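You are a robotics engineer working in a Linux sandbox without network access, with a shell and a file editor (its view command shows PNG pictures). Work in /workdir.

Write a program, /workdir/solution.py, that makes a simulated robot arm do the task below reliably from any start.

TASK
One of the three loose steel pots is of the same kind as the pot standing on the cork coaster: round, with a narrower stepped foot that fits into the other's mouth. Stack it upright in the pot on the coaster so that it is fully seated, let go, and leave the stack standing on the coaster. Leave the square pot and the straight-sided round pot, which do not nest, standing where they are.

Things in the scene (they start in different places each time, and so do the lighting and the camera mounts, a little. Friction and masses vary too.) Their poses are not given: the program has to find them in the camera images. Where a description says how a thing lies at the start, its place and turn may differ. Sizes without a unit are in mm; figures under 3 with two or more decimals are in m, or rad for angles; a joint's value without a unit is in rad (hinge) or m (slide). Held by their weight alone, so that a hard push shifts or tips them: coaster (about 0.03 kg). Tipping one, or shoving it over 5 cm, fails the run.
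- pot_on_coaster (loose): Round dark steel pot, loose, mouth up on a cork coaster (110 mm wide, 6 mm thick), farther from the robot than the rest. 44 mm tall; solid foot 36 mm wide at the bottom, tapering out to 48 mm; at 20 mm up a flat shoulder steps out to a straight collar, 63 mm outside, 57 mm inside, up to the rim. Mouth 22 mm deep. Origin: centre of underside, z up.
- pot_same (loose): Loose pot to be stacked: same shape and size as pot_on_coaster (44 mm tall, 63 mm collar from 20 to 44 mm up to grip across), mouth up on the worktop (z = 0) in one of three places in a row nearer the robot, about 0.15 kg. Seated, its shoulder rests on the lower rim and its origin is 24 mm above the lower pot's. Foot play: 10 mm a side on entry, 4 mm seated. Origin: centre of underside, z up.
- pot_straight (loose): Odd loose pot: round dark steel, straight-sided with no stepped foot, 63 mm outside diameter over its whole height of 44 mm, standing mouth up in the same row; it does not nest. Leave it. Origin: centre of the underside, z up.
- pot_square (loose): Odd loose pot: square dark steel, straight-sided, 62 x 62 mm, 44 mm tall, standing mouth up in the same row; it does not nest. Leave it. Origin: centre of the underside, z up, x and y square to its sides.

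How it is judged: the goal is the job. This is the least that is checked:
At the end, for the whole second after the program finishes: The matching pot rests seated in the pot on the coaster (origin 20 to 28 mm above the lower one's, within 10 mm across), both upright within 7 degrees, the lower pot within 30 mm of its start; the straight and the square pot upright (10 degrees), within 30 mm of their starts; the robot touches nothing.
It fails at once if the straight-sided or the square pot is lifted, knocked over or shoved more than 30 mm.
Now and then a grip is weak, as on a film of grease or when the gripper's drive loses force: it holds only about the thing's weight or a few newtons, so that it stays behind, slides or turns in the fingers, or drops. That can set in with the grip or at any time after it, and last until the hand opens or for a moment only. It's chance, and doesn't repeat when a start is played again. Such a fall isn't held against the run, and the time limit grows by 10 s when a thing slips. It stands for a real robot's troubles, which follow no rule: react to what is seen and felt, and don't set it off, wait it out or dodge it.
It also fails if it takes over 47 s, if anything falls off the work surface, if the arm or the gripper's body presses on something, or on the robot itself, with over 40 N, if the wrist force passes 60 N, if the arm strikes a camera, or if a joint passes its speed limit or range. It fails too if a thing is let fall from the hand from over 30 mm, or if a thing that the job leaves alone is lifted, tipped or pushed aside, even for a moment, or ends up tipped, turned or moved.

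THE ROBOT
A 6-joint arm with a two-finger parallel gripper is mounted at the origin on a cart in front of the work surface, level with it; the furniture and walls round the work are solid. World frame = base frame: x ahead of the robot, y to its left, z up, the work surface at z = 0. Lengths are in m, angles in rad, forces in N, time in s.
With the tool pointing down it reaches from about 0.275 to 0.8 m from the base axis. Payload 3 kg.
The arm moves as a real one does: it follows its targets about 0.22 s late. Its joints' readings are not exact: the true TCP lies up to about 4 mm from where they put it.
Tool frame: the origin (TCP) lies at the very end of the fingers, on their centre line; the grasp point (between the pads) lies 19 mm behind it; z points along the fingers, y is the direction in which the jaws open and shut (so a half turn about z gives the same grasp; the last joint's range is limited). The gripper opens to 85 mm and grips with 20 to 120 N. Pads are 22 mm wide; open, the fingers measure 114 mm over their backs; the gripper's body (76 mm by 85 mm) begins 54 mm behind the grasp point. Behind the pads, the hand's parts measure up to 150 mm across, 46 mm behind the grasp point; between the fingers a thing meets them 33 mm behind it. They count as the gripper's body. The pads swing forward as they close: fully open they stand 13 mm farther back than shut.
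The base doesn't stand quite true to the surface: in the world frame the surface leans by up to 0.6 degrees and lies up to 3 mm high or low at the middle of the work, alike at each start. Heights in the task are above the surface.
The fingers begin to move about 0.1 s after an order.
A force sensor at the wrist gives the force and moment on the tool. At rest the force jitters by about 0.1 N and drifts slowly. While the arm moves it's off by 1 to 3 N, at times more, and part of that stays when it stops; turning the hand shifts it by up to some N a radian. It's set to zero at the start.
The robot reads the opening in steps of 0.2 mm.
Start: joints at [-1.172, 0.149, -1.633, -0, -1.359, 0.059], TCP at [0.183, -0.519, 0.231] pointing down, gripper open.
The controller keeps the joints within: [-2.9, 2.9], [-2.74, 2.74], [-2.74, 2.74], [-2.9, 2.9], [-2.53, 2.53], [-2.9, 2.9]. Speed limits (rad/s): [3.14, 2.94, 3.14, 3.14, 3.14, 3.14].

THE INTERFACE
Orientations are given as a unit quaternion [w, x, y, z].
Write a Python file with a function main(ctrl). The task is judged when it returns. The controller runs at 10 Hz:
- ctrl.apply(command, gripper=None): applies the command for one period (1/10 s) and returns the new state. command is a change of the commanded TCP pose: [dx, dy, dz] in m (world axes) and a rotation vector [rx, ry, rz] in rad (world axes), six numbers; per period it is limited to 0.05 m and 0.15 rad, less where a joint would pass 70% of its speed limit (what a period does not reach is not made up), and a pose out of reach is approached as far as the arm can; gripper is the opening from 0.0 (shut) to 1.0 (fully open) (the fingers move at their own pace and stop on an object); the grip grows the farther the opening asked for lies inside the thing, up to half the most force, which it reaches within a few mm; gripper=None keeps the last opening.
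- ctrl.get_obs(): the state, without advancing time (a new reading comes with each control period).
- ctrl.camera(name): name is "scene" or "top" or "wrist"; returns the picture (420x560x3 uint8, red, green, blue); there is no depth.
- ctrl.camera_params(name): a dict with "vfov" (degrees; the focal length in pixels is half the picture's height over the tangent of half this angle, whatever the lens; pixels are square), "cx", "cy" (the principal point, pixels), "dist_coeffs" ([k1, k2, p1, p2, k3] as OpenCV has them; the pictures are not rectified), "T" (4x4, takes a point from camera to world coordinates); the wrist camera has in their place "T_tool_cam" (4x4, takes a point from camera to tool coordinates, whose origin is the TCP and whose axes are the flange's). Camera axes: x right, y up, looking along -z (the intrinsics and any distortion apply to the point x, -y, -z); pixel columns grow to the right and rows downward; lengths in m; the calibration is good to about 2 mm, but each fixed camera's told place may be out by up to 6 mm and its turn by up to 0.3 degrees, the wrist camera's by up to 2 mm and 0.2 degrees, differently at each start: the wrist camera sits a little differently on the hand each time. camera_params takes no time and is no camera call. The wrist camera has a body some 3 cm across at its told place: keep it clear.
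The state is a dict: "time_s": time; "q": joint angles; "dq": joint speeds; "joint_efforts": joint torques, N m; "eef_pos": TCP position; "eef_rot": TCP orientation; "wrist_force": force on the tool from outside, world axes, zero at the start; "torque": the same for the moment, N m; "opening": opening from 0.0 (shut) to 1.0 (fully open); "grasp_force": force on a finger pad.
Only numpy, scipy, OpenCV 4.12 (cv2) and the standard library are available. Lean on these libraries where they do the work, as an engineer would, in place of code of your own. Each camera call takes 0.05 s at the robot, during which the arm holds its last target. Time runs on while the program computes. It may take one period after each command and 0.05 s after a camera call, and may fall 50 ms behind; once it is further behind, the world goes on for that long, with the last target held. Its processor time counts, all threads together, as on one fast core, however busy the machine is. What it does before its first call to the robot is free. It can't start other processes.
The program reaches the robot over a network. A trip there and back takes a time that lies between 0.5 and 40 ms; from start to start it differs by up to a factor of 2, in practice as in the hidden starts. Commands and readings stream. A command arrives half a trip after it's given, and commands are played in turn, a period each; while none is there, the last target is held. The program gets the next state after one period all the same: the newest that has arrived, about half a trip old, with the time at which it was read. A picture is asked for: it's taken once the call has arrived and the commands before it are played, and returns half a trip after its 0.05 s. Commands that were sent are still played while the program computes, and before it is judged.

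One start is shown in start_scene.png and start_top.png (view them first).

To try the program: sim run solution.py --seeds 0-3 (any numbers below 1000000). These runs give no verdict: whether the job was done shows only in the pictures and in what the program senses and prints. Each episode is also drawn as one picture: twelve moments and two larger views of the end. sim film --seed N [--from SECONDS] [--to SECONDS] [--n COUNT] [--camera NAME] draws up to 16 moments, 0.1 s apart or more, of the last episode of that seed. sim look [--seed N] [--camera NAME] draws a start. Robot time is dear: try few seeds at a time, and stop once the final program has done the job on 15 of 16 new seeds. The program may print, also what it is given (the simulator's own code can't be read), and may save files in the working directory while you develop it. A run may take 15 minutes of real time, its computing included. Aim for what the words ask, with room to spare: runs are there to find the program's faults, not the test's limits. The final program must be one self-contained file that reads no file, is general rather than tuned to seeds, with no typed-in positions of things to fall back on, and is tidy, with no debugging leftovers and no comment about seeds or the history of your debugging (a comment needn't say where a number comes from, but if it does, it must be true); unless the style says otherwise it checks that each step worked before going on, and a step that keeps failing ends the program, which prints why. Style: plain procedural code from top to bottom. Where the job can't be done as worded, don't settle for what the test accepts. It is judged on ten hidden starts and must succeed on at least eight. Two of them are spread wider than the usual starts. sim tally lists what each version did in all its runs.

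View /workdir/start_scene.png

View /workdir/start_top.png

```bash
cd /workdir; ls -la; sim --help; sim run --help; sim look --help; sim film --help; nproc; python3 -c "import cv2,scipy;print(cv2.__version__,scipy.__version__)"
```

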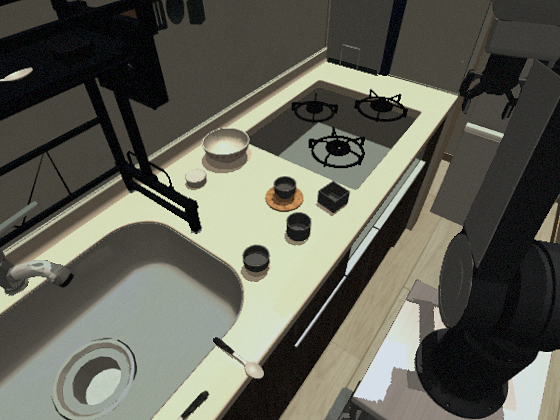

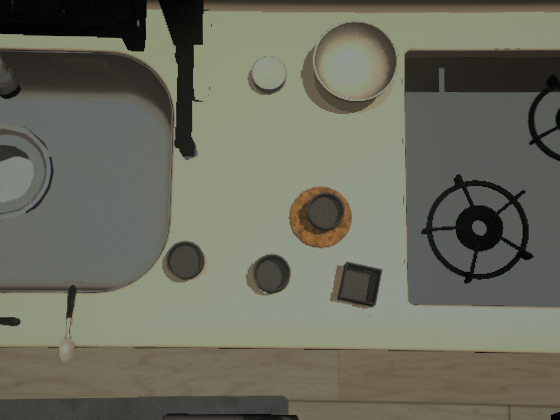

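```text
total 700
drwxr-xr-x  3 agent agent   4096 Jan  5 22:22 .
drwxr-xr-x 23 root  root    4096 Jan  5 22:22 ..
drwxr-xr-x  2 agent agent   4096 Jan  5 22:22 pics
-rw-r--r--  1 agent agent 436843 Jan  1  1970 start_scene.png
-rw-r--r--  1 agent agent 266185 Jan  1  1970 start_top.png
usage: sim [-h] {run,look,film,tally} ...

positional arguments:
  {run,look,film,tally}

options:
  -h, --help            show this help message and exit
usage: sim run [-h] [--seeds SEEDS] [--film] program

positional arguments:
  program

options:
  -h, --help     show this help message and exit
  --seeds SEEDS
  --film
usage: sim look [-h] [--seed SEED] [--camera CAMERA]

options:
  -h, --help       show this help message and exit
  --seed SEED
  --camera CAMERA
usage: sim film [-h] [--seed SEED] [--from START] [--to STOP] [--n N]
                [--camera CAMERA]

options:
  -h, --help       show this help message and exit
  --seed SEED
  --from START
  --to STOP
  --n N
  --camera CAMERA
4
4.12.0 1.16.1
```

```bash
cd /workdir; for s in 0 1 2 3 4 5; do sim look --seed $s --camera scene; sim look --seed $s --camera top; done; sim look --seed 0 --camera wrist; ls pics; sim tally
```

```text
picture: /workdir/pics/look_1.png
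picture: /workdir/pics/look_2.png
picture: /workdir/pics/look_3.png
picture: /workdir/pics/look_4.png
picture: /workdir/pics/look_5.png
picture: /workdir/pics/look_6.png
picture: /workdir/pics/look_7.png
picture: /workdir/pics/look_8.png
picture: /workdir/pics/look_9.png
picture: /workdir/pics/look_10.png
picture: /workdir/pics/look_11.png
picture: /workdir/pics/look_12.png
picture: /workdir/pics/look_13.png
look_1.png
look_10.png
look_11.png
look_12.png
look_13.png
look_2.png
look_3.png
look_4.png
look_5.png
look_6.png
look_7.png
look_8.png
look_9.png
no runs yet
```

```bash
cd /workdir; python3 -c "
import cv2,numpy as np
I=[cv2.imread(f'pics/look_{i}.png') for i in range(1,14)]
print(I[0].shape)
cv2.imwrite('m1.png',np.vstack([np.hstack(I[0:6:2]),np.hstack(I[6:12:2])]))
cv2.imwrite('m2.png',np.vstack([np.hstack(I[1:6:2]),np.hstack(I[7:12:2])]))
"
```

View /workdir/m1.png

View /workdir/m2.png

View /workdir/pics/look_13.png

```text
(420, 560, 3)
```

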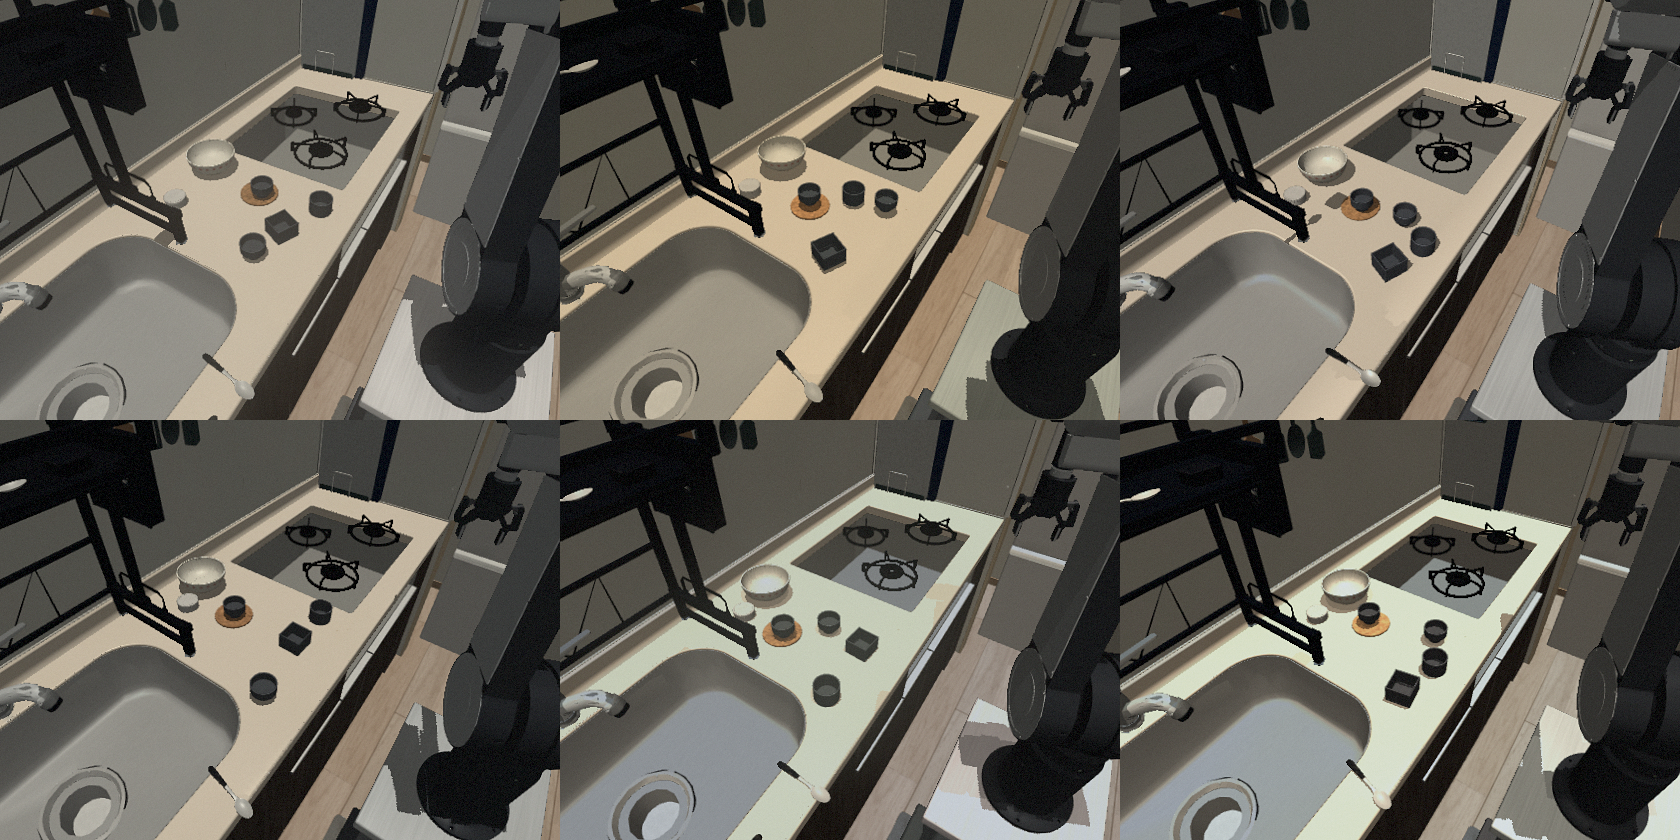

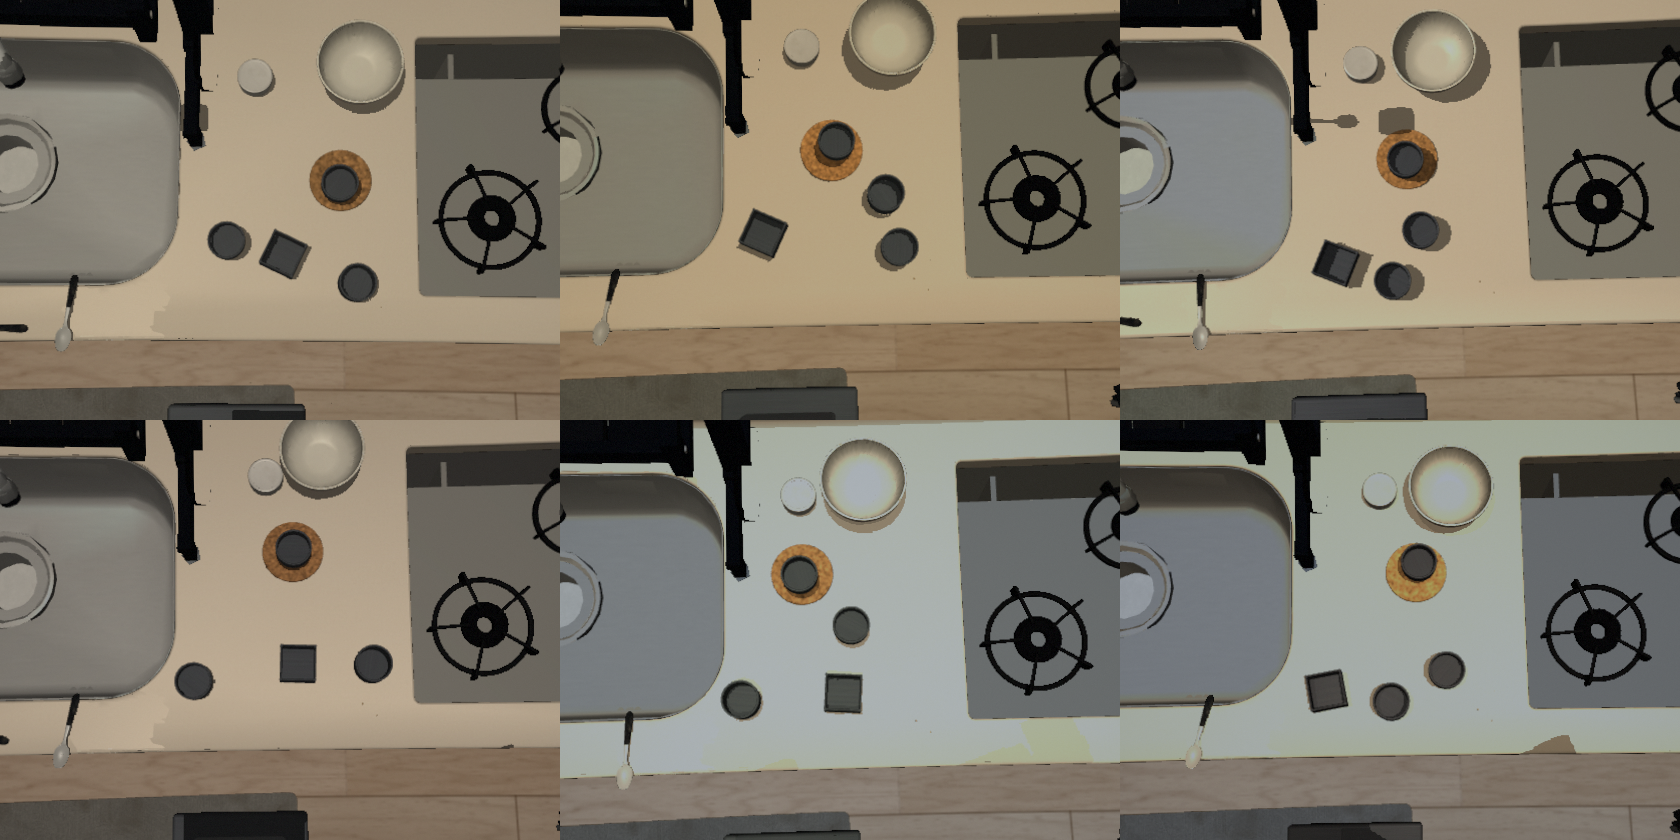

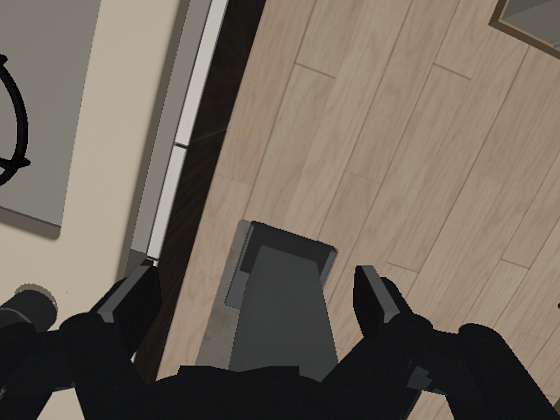

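```bash
cd /workdir; mkdir -p d; cat > probe.py <<'E'
import numpy as np, pickle, time
def main(ctrl):
    np.set_printoptions(precision=4,suppress=True)
    P={n:ctrl.camera_params(n) for n in ('scene','top','wrist')}
    print(P); o=ctrl.get_obs(); print(o)
    pickle.dump((P,o,{n:ctrl.camera(n) for n in P}),open('d/p%d.pkl'%(time.time()*1000),'wb'))
E
sim run probe.py --seeds 0-1; ls d
```

```text
seed 0: ran (1.5 s)
  peaks (forces smoothed over 0.04 s; joint_speed as a share of its limit): {'wrist_N': 0.04, 'joint_speed': 0.0}
  printed:
    {'scene': {'vfov': 61.28841767368062, 'cx': 274.98395873142454, 'cy': 210.7203675100293, 'dist_coeffs': array([-0.052,  0.   ,  0.   ,  0.   ,  0.   ]), 'T': array([[-0.8542,  0.3461, -0.3879,  0.1497],
           [-0.5195, -0.596 ,  0.6123,  0.414 ],
           [-0.0193,  0.7246,  0.6889,  0.6679],
           [ 0.    ,  0.    ,  0.    ,  1.    ]])}, 'top': {'vfov': 30.44411440998087, 'cx': 282.1161330595017, 'cy': 218.85198194166247, 'dist_coeffs': array([0.133, 0.   , 0.   , 0.   , 0.   ]), 'T': array([[ 0.0026,  0.9867, -0.1627,  0.3235],
           [-1.    ,  0.0036,  0.0059, -0.1079],
           [ 0.0064,  0.1627,  0.9867,  1.3377],
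           [ 0.    ,  0.    ,  0.    ,  1.    ]])}, 'wrist': {'vfov': 64.83454554772322, 'cx': 281.97731283243365, 'cy': 207.09488271025555, 'dist_coeffs': array([-0.0625,  0.    ,  0.    ,  0.    ,  0.    ]), 'T_tool_cam': array([[ 0.0007,  0.9583,  0.2859,  0.0729],
           [ 1.    , -0.0009,  0.0008,  0.0126],
           [ 0.001 ,  0.2859, -0.9583, -0.1424],
           [ 0.    ,  0.    ,  0.    ,  1.    ]])}}
    {'time_s': 0.0, 'q': array([-1.1721,  0.1496, -1.6335,  0.0001, -1.3595,  0.0589]), 'dq': array([ 0.0013, -0.0004, -0.0015, -0.0008, -0.0016,  0.0003]), 'joint_efforts': array([  0.0082, -34.856 ,  20.133 ,  -0.7192,  -0.0182,   0.012 ]), 'eef_pos': array([ 0.1833, -0.5183,  0.2308]), 'eef_rot': array([-0.0003,  0.8165, -0.5774, -0.0004]), 'wrist_force': array([0., 0., 0.]), 'torque': array([-0.0001, -0.0009,  0.0005]), 'grasp_force': 0.0, 'opening': 0.9997189695550351}
seed 1: ran (1.48 s)
  peaks (forces smoothed over 0.04 s; joint_speed as a share of its limit): {'wrist_N': 0.04, 'joint_speed': 0.0}
  printed:
    {'scene': {'vfov': 61.28841767368062, 'cx': 274.98395873142454, 'cy': 210.7203675100293, 'dist_coeffs': array([-0.052,  0.   ,  0.   ,  0.   ,  0.   ]), 'T': array([[-0.8222,  0.3904, -0.4143,  0.1659],
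           [-0.5692, -0.5699,  0.5927,  0.4324],
           [-0.0047,  0.7231,  0.6907,  0.6706],
           [ 0.    ,  0.    ,  0.    ,  1.    ]])}, 'top': {'vfov': 30.44411440998087, 'cx': 282.1161330595017, 'cy': 218.85198194166247, 'dist_coeffs': array([0.133, 0.   , 0.   , 0.   , 0.   ]), 'T': array([[-0.0192,  0.9902, -0.1384,  0.3233],
           [-0.9998, -0.0178,  0.0108, -0.1186],
           [ 0.0082,  0.1386,  0.9903,  1.3332],
           [ 0.    ,  0.    ,  0.    ,  1.    ]])}, 'wrist': {'vfov': 64.83454554772322, 'cx': 281.97731283243365, 'cy': 207.09488271025555, 'dist_coeffs': array([-0.0625,  0.    ,  0.    ,  0.    ,  0.    ]), 'T_tool_cam': array([[ 0.0007,  0.9583,  0.2859,  0.0729],
           [ 1.    , -0.0009,  0.0008,  0.0126],
           [ 0.001 ,  0.2859, -0.9583, -0.1424],
           [ 0.    ,  0.    ,  0.    ,  1.    ]])}}
    {'time_s': 0.0, 'q': array([-1.1721,  0.1496, -1.6335,  0.0001, -1.3595,  0.0589]), 'dq': array([-0.0001,  0.0006, -0.0012, -0.    ,  0.0022,  0.002 ]), 'joint_efforts': array([  0.0147, -34.8952,  20.1478,  -0.7148,   0.0148,   0.0278]), 'eef_pos': array([ 0.1833, -0.5183,  0.2307]), 'eef_rot': array([-0.0003,  0.8165, -0.5774, -0.0004]), 'wrist_force': array([0., 0., 0.]), 'torque': array([0.01  , 0.0066, 0.0038]), 'grasp_force': 0.0, 'opening': 0.9997189695550351}
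2 run
p1799188123319.pkl
p1799188123358.pkl
```

```bash
cd /workdir; cat > t0.py <<'E'
import pickle,glob,numpy as np,cv2
np.set_printoptions(precision=3,suppress=True)
P,o,I=pickle.load(open(sorted(glob.glob('d/p*'))[0],'rb'))
def ray(n,u,v):
    p=P[n];f=210/np.tan(np.radians(p['vfov'])/2);K=np.array([[f,0,p['cx']],[0,f,p['cy']],[0,0,1]])
    x,y=cv2.undistortPoints(np.array([[[u,v]]],float),K,p['dist_coeffs'])[0,0]
    d=p['T'][:3,:3]@[x,-y,-1];return p['T'][:3,3],d/np.linalg.norm(d)
def g(n,u,v,z):
    c,d=ray(n,u,v);return c+d*(z-c[2])/d[2]
for nm,u,v,z in [('pot',227,240,.044),('pot',357,283,.044),('co',340,184,.05),('rackfoot',195,145,0),('rackfoot',195,145,.06),('sink',180,200,0),('hob',418,200,0),('front',280,340,0),('back',280,0,0),('bowl',360,62,.06)]: print(nm,g('top',u,v,z))
print(g('scene',182,243,0))
for z in (0,.05,.1): print(g('scene',178,210,z))
for z in (.2,.25,.3,.35,.4): print(g('scene',145,112,z),g('top',212,33,z))
cv2.imwrite('m1.png',np.hstack([cv2.resize(I['scene'][120:290,150:360,::-1],None,fx=4,fy=4,interpolation=cv2.INTER_CUBIC),cv2.resize(I['top'][140:310,180:390,::-1],None,fx=4,fy=4,interpolation=cv2.INTER_CUBIC)]))
cv2.imwrite('m2.png',cv2.resize((255*(I['scene'][...,::-1]/255)**.5).astype('uint8'),None,fx=2,fy=2))
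E
python3 t0.py; for s in $(seq 6 17); do sim look --seed $s --camera top; done >/dev/null; python3 -c "
import cv2,numpy as np
I=[cv2.imread(f'pics/look_{i}.png')[:360,100:480] for i in range(14,26)]
cv2.imwrite('m3.png',np.vstack([np.hstack(I[i:i+4]) for i in (0,4,8)]))"
```

View /workdir/m1.png

View /workdir/m2.png

View /workdir/m3.png

```text
pot [ 0.469 -0.04   0.044]
pot [ 0.393 -0.255  0.044]
co [ 0.56  -0.231  0.05 ]
rackfoot [0.644 0.018 0.   ]
rackfoot [0.629 0.012 0.06 ]
sink [0.546 0.044 0.   ]
hob [ 0.539 -0.371  0.   ]
front [ 0.302 -0.126  0.   ]
back [ 0.907 -0.137  0.   ]
bowl [ 0.769 -0.27   0.06 ]
[0.694 0.086 0.   ]
[0.791 0.006 0.   ]
[0.744 0.038 0.05 ]
[0.697 0.07  0.1  ]
[ 0.97  -0.093  0.2  ] [ 0.769 -0.03   0.2  ]
[ 0.884 -0.037  0.25 ] [ 0.749 -0.034  0.25 ]
[0.799 0.018 0.3  ] [ 0.729 -0.038  0.3  ]
[0.714 0.074 0.35 ] [ 0.71  -0.042  0.35 ]
[0.628 0.13  0.4  ] [ 0.69  -0.046  0.4  ]
```

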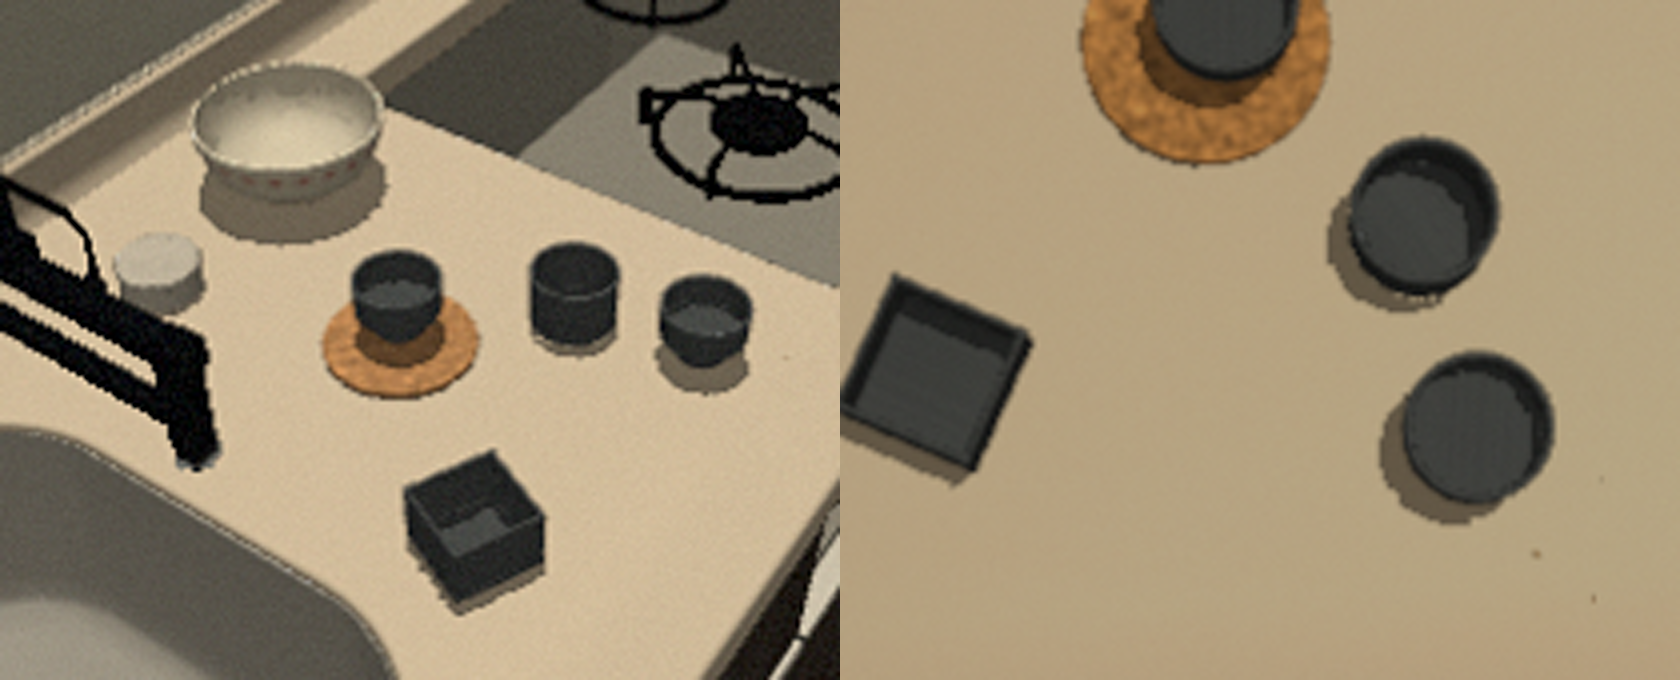

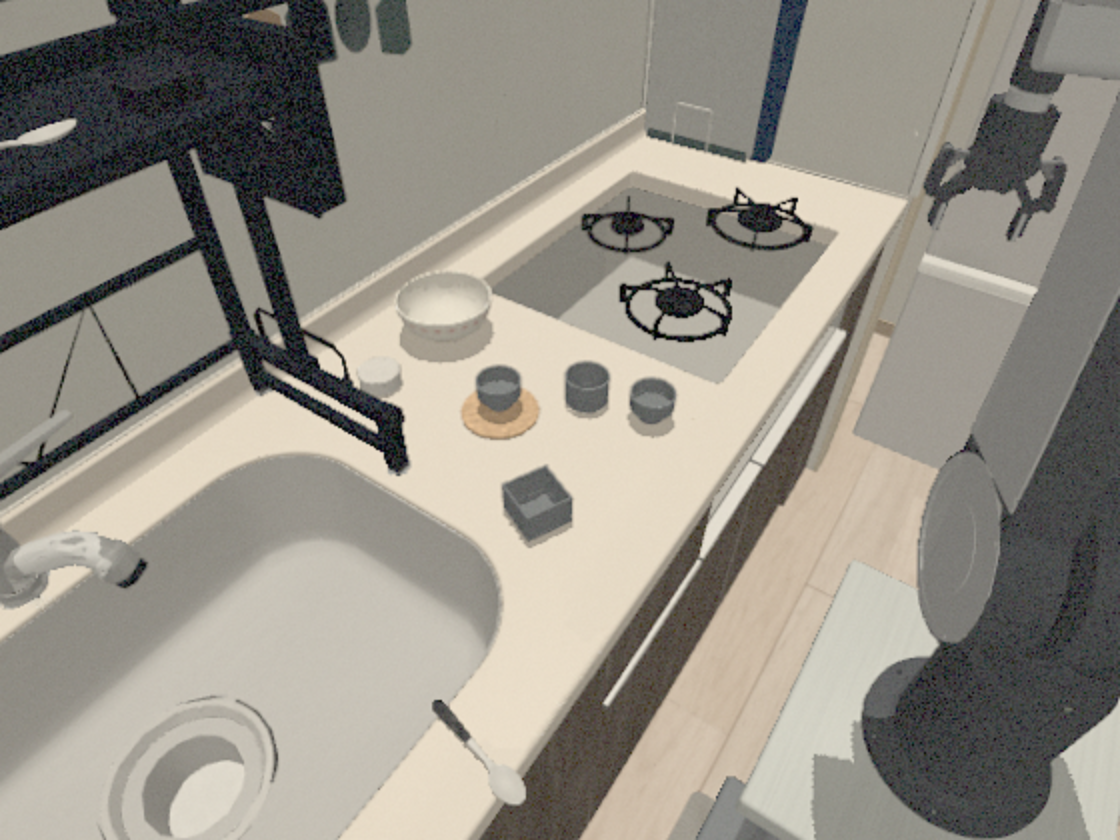

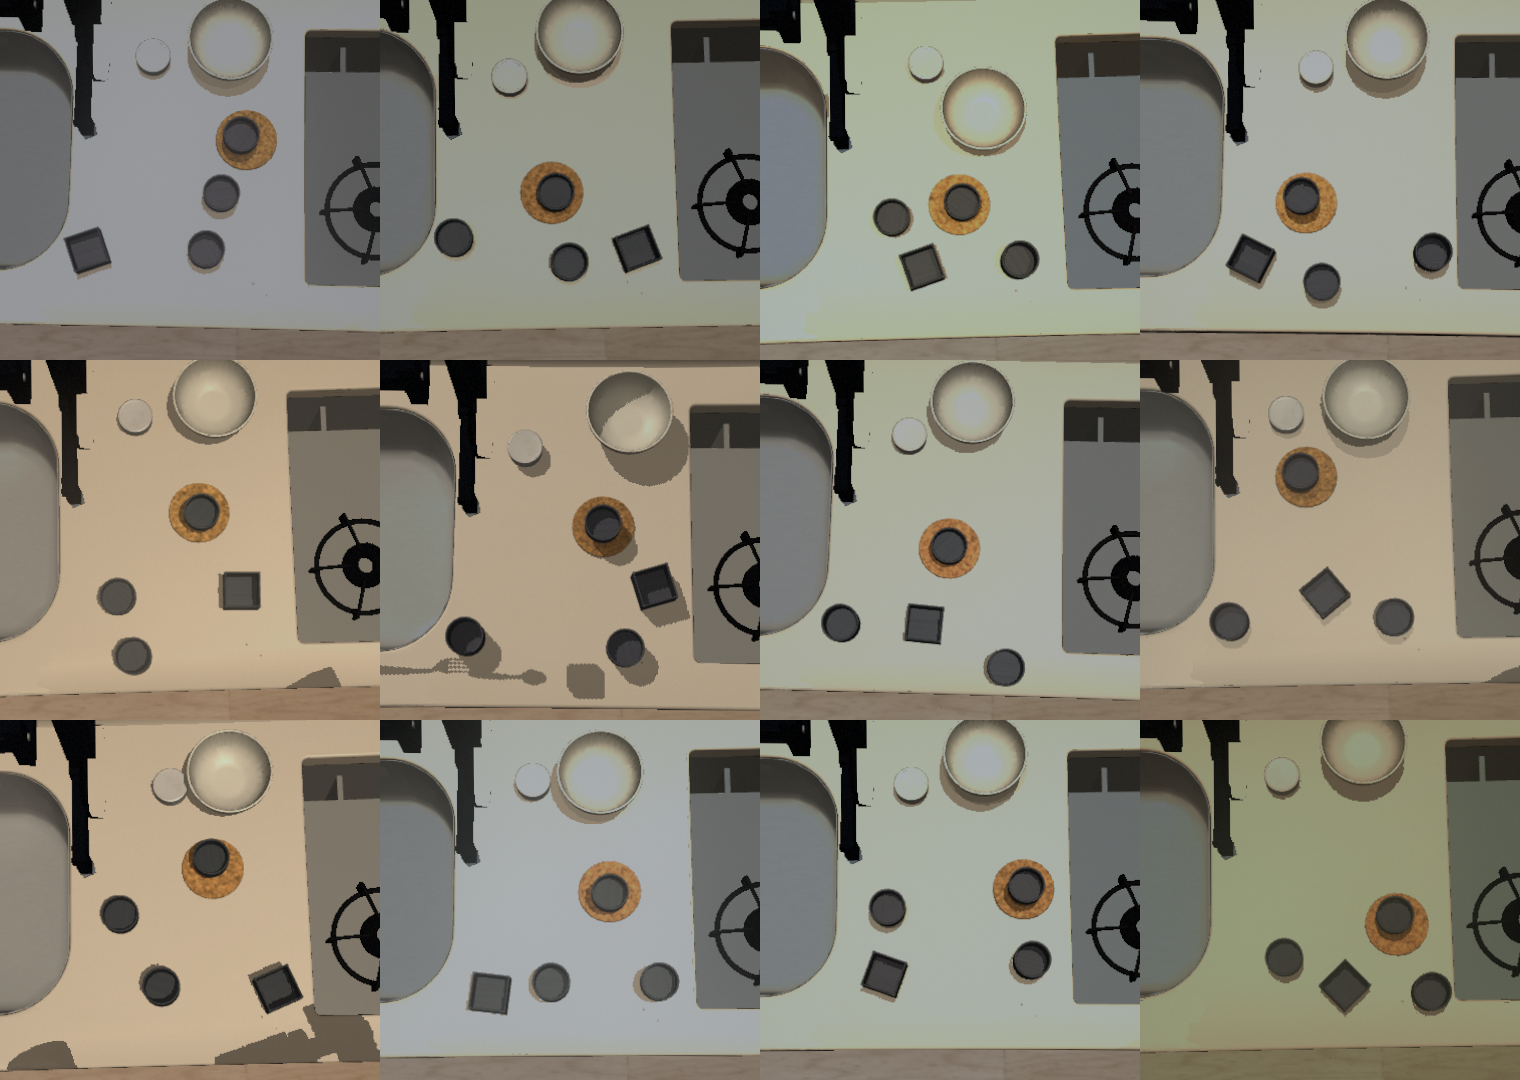

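```bash
cd /workdir; rm d/*; sim run probe.py --seeds 0-19 | tail -1; ls d | wc -l
cat > vis.py <<'E'
import cv2
import numpy as np
from scipy.spatial.transform import Rotation

POT_RADIUS = 0.0315
POT_HEIGHT = 0.044
COASTER_RADIUS = 0.055
COASTER_HEIGHT = 0.006

def rings(*profile):
    a = np.linspace(0, 2 * np.pi, 48, endpoint=False)
    return np.vstack([np.c_[r * np.cos(a), r * np.sin(a), np.full(a.size, z)] for r, z in profile])

STEPPED = rings((0.018, 0), (POT_RADIUS, 0.020), (POT_RADIUS, POT_HEIGHT))
STRAIGHT = rings((POT_RADIUS, 0), (POT_RADIUS, POT_HEIGHT))
SQUARE = np.array([[x, y, z] for x in (-0.031, 0.031) for y in (-0.031, 0.031) for z in (0, POT_HEIGHT)])

def make_view(p, rgb, obs=None):
    if "T" in p: pose = np.array(p["T"])
    else:
        tool = np.eye(4)
        tool[:3, :3] = Rotation.from_quat(obs["eef_rot"], scalar_first=True).as_matrix()
        tool[:3, 3] = obs["eef_pos"]
        pose = tool @ p["T_tool_cam"]
    f = rgb.shape[0] / 2 / np.tan(np.radians(p["vfov"]) / 2)
    red = cv2.GaussianBlur(rgb[..., 0].astype(np.float32), (0, 0), 0.7)
    return {"rgb": rgb, "red": red, "centre": pose[:3, 3], "axes": pose[:3, :3] * [1, -1, -1],
            "K": np.array([[f, 0, p["cx"]], [0, f, p["cy"]], [0, 0, 1]]), "dist": np.array(p["dist_coeffs"], float)}

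def project(view, points):
    local = (np.atleast_2d(points) - view["centre"]) @ view["axes"]
    return cv2.projectPoints(local, np.zeros(3), np.zeros(3), view["K"], view["dist"])[0][:, 0]

def back_project(view, pixels, z):
    xy = cv2.undistortPoints(np.array(pixels, float).reshape(-1, 1, 2), view["K"], view["dist"])[:, 0]
    rays = np.c_[xy, np.ones(len(xy))] @ view["axes"].T
    return view["centre"] + rays * (z - view["centre"][2]) / rays[:, 2:]

def sample(image, pixels):
    return cv2.remap(image, pixels.astype(np.float32), None, cv2.INTER_LINEAR, borderMode=cv2.BORDER_REPLICATE)

def outline(view, points, count=72):
    hull = cv2.convexHull(project(view, points).astype(np.float32))[:, 0]
    hull = np.vstack([hull, hull[:1]])
    length = np.r_[0, np.cumsum(np.linalg.norm(np.diff(hull, axis=0), axis=1))]
    s = np.linspace(0, length[-1], count, endpoint=False)
    pixels = np.c_[np.interp(s, length, hull[:, 0]), np.interp(s, length, hull[:, 1])]
    along = np.roll(pixels, -1, 0) - np.roll(pixels, 1, 0)
    normals = along[:, ::-1] * [1, -1]
    return pixels, normals / np.linalg.norm(normals, axis=1, keepdims=True)

def edge_support(view, pixels, normals):
    inside = sample(view["red"], pixels - normals)
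    outside = sample(view["red"], pixels + normals)
    along = normals[:, ::-1] * [1, -1]
    skew = np.abs(sample(view["red"], pixels + along) - sample(view["red"], pixels - along))
    step = np.maximum(outside - inside - skew, 0)
    return step / (step + 15)

def fit(view, shape, origin, reach):
    origin = np.array(origin, float)
    middle = [0, 0, POT_HEIGHT * 0.75]
    span = reach * view["K"][0, 0] / np.linalg.norm(origin - view["centre"])
    for steps in (np.arange(-np.ceil(span), np.ceil(span) + 1), np.linspace(-1.5, 1.5, 13)):
        pixels, normals = outline(view, shape + origin)
        shifts = np.stack(np.meshgrid(steps, steps), -1).reshape(-1, 1, 2)
        scores = edge_support(view, pixels + shifts, normals).mean(1)
        best = scores.argmax()
        origin = back_project(view, project(view, origin + middle) + shifts[best], origin[2] + middle[2])[0] - middle
    return float(scores[best]), origin

def search(view, shapes, count):
    gx, gy = (cv2.Sobel(view["red"], cv2.CV_32F, *d, scale=0.25) for d in ((1, 0), (0, 1)))
    size = cv2.magnitude(gx, gy) + 15
    gx, gy = gx / size, gy / size
    anchor = view["K"][:2, 2]
    origin = back_project(view, anchor, POT_HEIGHT)[0] - [0, 0, POT_HEIGHT]
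    maps = []
    for shape in shapes:
        pixels, normals = outline(view, shape + origin)
        offsets = np.round(pixels - anchor).astype(int)
        half = np.abs(offsets).max()
        kernel = np.zeros((2 * half + 1, 2 * half + 1, 2), np.float32)
        kernel[offsets[:, 1] + half, offsets[:, 0] + half] = normals / len(normals)
        maps.append(cv2.filter2D(gx, -1, kernel[..., 0]) + cv2.filter2D(gy, -1, kernel[..., 1]))
    maps = np.array(maps)
    response = maps.max(0)
    found = []
    for _ in range(count):
        u, v = cv2.minMaxLoc(response)[3]
        cv2.circle(response, (u, v), int(half), -1, -1)
        shape = shapes[maps[:, v, u].argmax()]
        guess = back_project(view, (u, v), POT_HEIGHT)[0] - [0, 0, POT_HEIGHT]
        found.append((*fit(view, shape, guess, 0.005), shape))
    return found

def cork_share(view, origin):
    pixels = project(view, rings((0.040, COASTER_HEIGHT),(0.045, COASTER_HEIGHT)) + [*origin[:2], 0])
    r, g, b = sample(view["rgb"], pixels[None])[0].astype(float).T
    return np.mean((r > 1.15 * g) & (r > 1.8 * b))
E
cat > t1.py <<'E'
from vis import *
import pickle,glob,time
np.set_printoptions(precision=3,suppress=True)
out=[]
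for f in sorted(glob.glob('d/p*')):
    P,o,I=pickle.load(open(f,'rb'))
    t=time.process_time()
    top=make_view(P['top'],I['top']);sc=make_view(P['scene'],I['scene'])
    R=search(top,[STEPPED],6)
    S=search(top,[Rotation.from_euler('z',a,degrees=True).apply(SQUARE) for a in range(0,90,6)],2)
    print(f,'t %.2f'%(time.process_time()-t),'sq',[(round(s,2),p[:2]) for s,p,_ in S], 'rest',[round(r[0],2) for r in R[3:]])
    im=I['scene'][...,::-1].copy()
    for s,p,_ in R[:3]:
        a=fit(sc,STEPPED,p,.02);b=fit(sc,STRAIGHT,p,.02);c=cork_share(top,p)
        print('   %.2f'%s,p[:2],'cork %.2f'%c,'step %.2f str %.2f'%(a[0],b[0]),(max(a,b,key=lambda x:x[0])[1]-p)[:2])
        if c<.3 and a[0]>b[0]: cv2.circle(im,tuple(project(sc,p+[0,0,.044])[0].astype(int).tolist()),2,(0,255,0),-1)
    out.append(cv2.resize(im[140:310,180:380],None,fx=1.8,fy=1.8,interpolation=cv2.INTER_CUBIC))
cv2.imwrite('m1.png',np.vstack([np.hstack(out[i:i+5]) for i in range(0,len(out)//5*5,5)]))
E
python3 t1.py
```

View /workdir/m1.png

```text
20 run
20
d/p1799188327831.pkl t 0.45 sq [(0.82, array([0.484, 0.002])), (0.55, array([ 0.823, -0.375]))] rest [0.56, 0.29, 0.39]
   0.81 [ 0.547 -0.207] cork 0.00 step 0.75 str 0.85 [ 0.007 -0.004]
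   0.79 [ 0.455 -0.228] cork 0.00 step 0.84 str 0.81 [ 0.007 -0.004]
   0.77 [ 0.641 -0.124] cork 0.79 step 0.82 str 0.79 [ 0.009 -0.01 ]
d/p1799188327909.pkl t 0.28 sq [(0.79, array([ 0.479, -0.117])), (0.52, array([ 0.831, -0.382]))] rest [0.56, 0.27, 0.36]
   0.79 [ 0.502 -0.021] cork 0.00 step 0.79 str 0.80 [-0.009 -0.004]
   0.81 [ 0.43  -0.243] cork 0.00 step 0.70 str 0.86 [-0.008 -0.002]
   0.65 [ 0.601 -0.214] cork 0.76 step 0.72 str 0.77 [-0.006 -0.01 ]
d/p1799188329314.pkl t 0.26 sq [(0.85, array([ 0.478, -0.155])), (0.56, array([ 0.829, -0.388]))] rest [0.55, 0.29, 0.48]
   0.86 [ 0.474 -0.284] cork 0.00 step 0.72 str 0.86 [0.004 0.003]
   0.84 [0.449 0.024] cork 0.00 step 0.83 str 0.85 [0.003 0.006]
   0.76 [ 0.678 -0.15 ] cork 0.84 step 0.78 str 0.83 [ 0.009 -0.001]
d/p1799188329365.pkl t 0.27 sq [(0.81, array([ 0.45, -0.01])), (0.58, array([ 0.833, -0.382]))] rest [0.47, 0.33, 0.38]
   0.78 [ 0.502 -0.159] cork 0.00 step 0.83 str 0.67 [-0.009  0.009]
   0.78 [ 0.416 -0.108] cork 0.00 step 0.74 str 0.85 [-0.008  0.008]
   0.73 [ 0.629 -0.136] cork 0.91 step 0.80 str 0.66 [-0.008  0.003]
d/p1799188331348.pkl t 0.28 sq [(0.82, array([ 0.45 , -0.136])), (0.52, array([ 0.819, -0.382]))] rest [0.53, 0.32, 0.35]
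   0.83 [ 0.565 -0.153] cork 0.00 step 0.83 str 0.81 [ 0.007 -0.004]
   0.80 [ 0.656 -0.067] cork 0.89 step 0.77 str 0.80 [ 0.009 -0.007]
   0.83 [0.444 0.035] cork 0.00 step 0.69 str 0.86 [ 0.005 -0.001]
d/p1799188331802.pkl t 0.28 sq [(0.82, array([0.442, 0.002])), (0.57, array([ 0.823, -0.383]))] rest [0.5, 0.31, 0.37]
   0.81 [ 0.473 -0.206] cork 0.00 step 0.87 str 0.75 [ 0.008 -0.002]
   0.81 [ 0.666 -0.162] cork 0.70 step 0.84 str 0.77 [ 0.011 -0.008]
   0.81 [ 0.42 -0.11] cork 0.00 step 0.75 str 0.87 [ 0.006 -0.001]
d/p1799188332825.pkl t 0.28 sq [(0.79, array([0.458, 0.025])), (0.55, array([ 0.829, -0.384]))] rest [0.44, 0.31, 0.37]
   0.78 [ 0.563 -0.204] cork 0.00 step 0.83 str 0.75 [ 0.006 -0.   ]
   0.77 [ 0.463 -0.18 ] cork 0.00 step 0.68 str 0.86 [0.007 0.001]
   0.71 [ 0.668 -0.238] cork 0.72 step 0.80 str 0.74 [ 0.01  -0.007]
d/p1799188333654.pkl t 0.29 sq [(0.82, array([ 0.465, -0.277])), (0.43, array([ 0.563, -0.139]))] rest [0.54, 0.38, 0.28]
   0.81 [ 0.443 -0.16 ] cork 0.00 step 0.71 str 0.87 [-0.007  0.003]
   0.83 [0.486 0.032] cork 0.00 step 0.81 str 0.85 [-0.006  0.003]
   0.76 [ 0.562 -0.139] cork 0.93 step 0.74 str 0.84 [-0.004 -0.003]
d/p1799188334845.pkl t 0.29 sq [(0.83, array([ 0.449, -0.101])), (0.55, array([ 0.824, -0.386]))] rest [0.49, 0.31, 0.37]
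   0.83 [ 0.537 -0.052] cork 0.00 step 0.81 str 0.82 [ 0.007 -0.001]
   0.82 [ 0.56  -0.174] cork 0.94 step 0.79 str 0.83 [ 0.012 -0.008]
   0.84 [ 0.457 -0.268] cork 0.00 step 0.72 str 0.86 [ 0.009 -0.003]
d/p1799188335525.pkl t 0.29 sq [(0.8, array([0.462, 0.011])), (0.58, array([ 0.832, -0.382]))] rest [0.47, 0.34, 0.37]
   0.79 [ 0.571 -0.075] cork 0.85 step 0.86 str 0.74 [-0.007 -0.004]
   0.79 [ 0.421 -0.112] cork 0.00 step 0.87 str 0.77 [-0.01   0.001]
   0.82 [ 0.474 -0.303] cork 0.00 step 0.73 str 0.85 [-0.009  0.001]
d/p1799188335945.pkl t 0.28 sq [(0.81, array([ 0.5  , -0.251])), (0.56, array([ 0.826, -0.381]))] rest [0.61, 0.44, 0.31]
   0.81 [ 0.495 -0.035] cork 0.00 step 0.81 str 0.72 [ 0.001 -0.002]
   0.80 [ 0.391 -0.06 ] cork 0.00 step 0.62 str 0.82 [-0.    -0.001]
   0.73 [ 0.641 -0.185] cork 0.90 step 0.76 str 0.71 [ 0.006 -0.009]
d/p1799188336921.pkl t 0.29 sq [(0.82, array([ 0.529, -0.283])), (0.55, array([ 0.817, -0.383]))] rest [0.52, 0.49, 0.43]
   0.80 [ 0.421 -0.232] cork 0.00 step 0.80 str 0.54 [ 0.005 -0.   ]
   0.83 [0.438 0.036] cork 0.00 step 0.65 str 0.83 [0.005 0.001]
   0.74 [ 0.636 -0.195] cork 0.89 step 0.78 str 0.54 [ 0.008 -0.007]
d/p1799188337945.pkl t 0.28 sq [(0.83, array([ 0.449, -0.104])), (0.58, array([ 0.826, -0.38 ]))] rest [0.52, 0.32, 0.36]
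   0.85 [0.446 0.039] cork 0.00 step 0.72 str 0.87 [-0.    -0.003]
   0.80 [ 0.586 -0.144] cork 0.93 step 0.79 str 0.77 [ 0.004 -0.012]
   0.80 [ 0.377 -0.245] cork 0.00 step 0.83 str 0.80 [ 0.    -0.007]
d/p1799188339021.pkl t 0.28 sq [(0.79, array([ 0.49 , -0.124])), (0.54, array([ 0.833, -0.382]))] rest [0.6, 0.29, 0.35]
   0.79 [ 0.446 -0.241] cork 0.00 step 0.83 str 0.81 [-0.006 -0.005]
   0.81 [0.444 0.038] cork 0.00 step 0.69 str 0.86 [-0.007 -0.001]
   0.73 [ 0.701 -0.086] cork 0.77 step 0.78 str 0.80 [-0.001 -0.008]
d/p1799188339240.pkl t 0.29 sq [(0.82, array([ 0.451, -0.281])), (0.56, array([ 0.824, -0.376]))] rest [0.54, 0.35, 0.38]
   0.85 [ 0.586 -0.016] cork 0.00 step 0.78 str 0.68 [ 0.002 -0.004]
   0.81 [ 0.458 -0.085] cork 0.00 step 0.64 str 0.80 [ 0.004 -0.003]
   0.78 [ 0.682 -0.174] cork 0.76 step 0.75 str 0.68 [ 0.006 -0.01 ]
d/p1799188340725.pkl t 0.28 sq [(0.81, array([0.434, 0.003])), (0.58, array([ 0.824, -0.38 ]))] rest [0.42, 0.31, 0.34]
   0.79 [ 0.451 -0.101] cork 0.00 step 0.76 str 0.87 [-0.004 -0.003]
   0.79 [ 0.451 -0.283] cork 0.00 step 0.82 str 0.75 [-0.006 -0.001]
   0.76 [ 0.605 -0.202] cork 0.79 step 0.84 str 0.77 [-0.002 -0.01 ]
d/p1799188341736.pkl t 0.27 sq [(0.83, array([ 0.455, -0.027])), (0.58, array([ 0.824, -0.389]))] rest [0.45, 0.31, 0.36]
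   0.82 [ 0.572 -0.032] cork 0.00 step 0.84 str 0.82 [0.002 0.011]
   0.83 [ 0.478 -0.282] cork 0.00 step 0.74 str 0.85 [0.003 0.013]
   0.78 [ 0.61  -0.274] cork 0.88 step 0.77 str 0.79 [0.003 0.009]
d/p1799188342126.pkl t 0.27 sq [(0.74, array([ 0.429, -0.16 ])), (0.4, array([ 0.542, -0.247]))] rest [0.46, 0.38, 0.25]
   0.75 [ 0.478 -0.058] cork 0.00 step 0.86 str 0.79 [ 0.011 -0.001]
   0.71 [ 0.547 -0.248] cork 0.83 step 0.84 str 0.77 [ 0.015 -0.007]
   0.75 [ 0.415 -0.304] cork 0.00 step 0.69 str 0.85 [ 0.012 -0.003]
d/p1799188342679.pkl t 0.28 sq [(0.84, array([ 0.436, -0.026])), (0.56, array([ 0.825, -0.376]))] rest [0.6, 0.33, 0.37]
   0.84 [ 0.53  -0.052] cork 0.00 step 0.80 str 0.84 [-0.002 -0.004]
   0.85 [ 0.46  -0.241] cork 0.00 step 0.76 str 0.87 [-0.003 -0.004]
   0.78 [ 0.572 -0.198] cork 0.73 step 0.74 str 0.81 [ 0.001 -0.011]
d/p1799188343894.pkl t 0.29 sq [(0.79, array([ 0.438, -0.101])), (0.56, array([ 0.829, -0.375]))] rest [0.6, 0.32, 0.45]
   0.82 [0.557 0.003] cork 0.00 step 0.82 str 0.81 [-0.005 -0.005]
   0.81 [ 0.507 -0.241] cork 0.00 step 0.73 str 0.86 [-0.005 -0.007]
   0.73 [ 0.634 -0.178] cork 0.80 step 0.78 str 0.76 [-0.002 -0.013]
```

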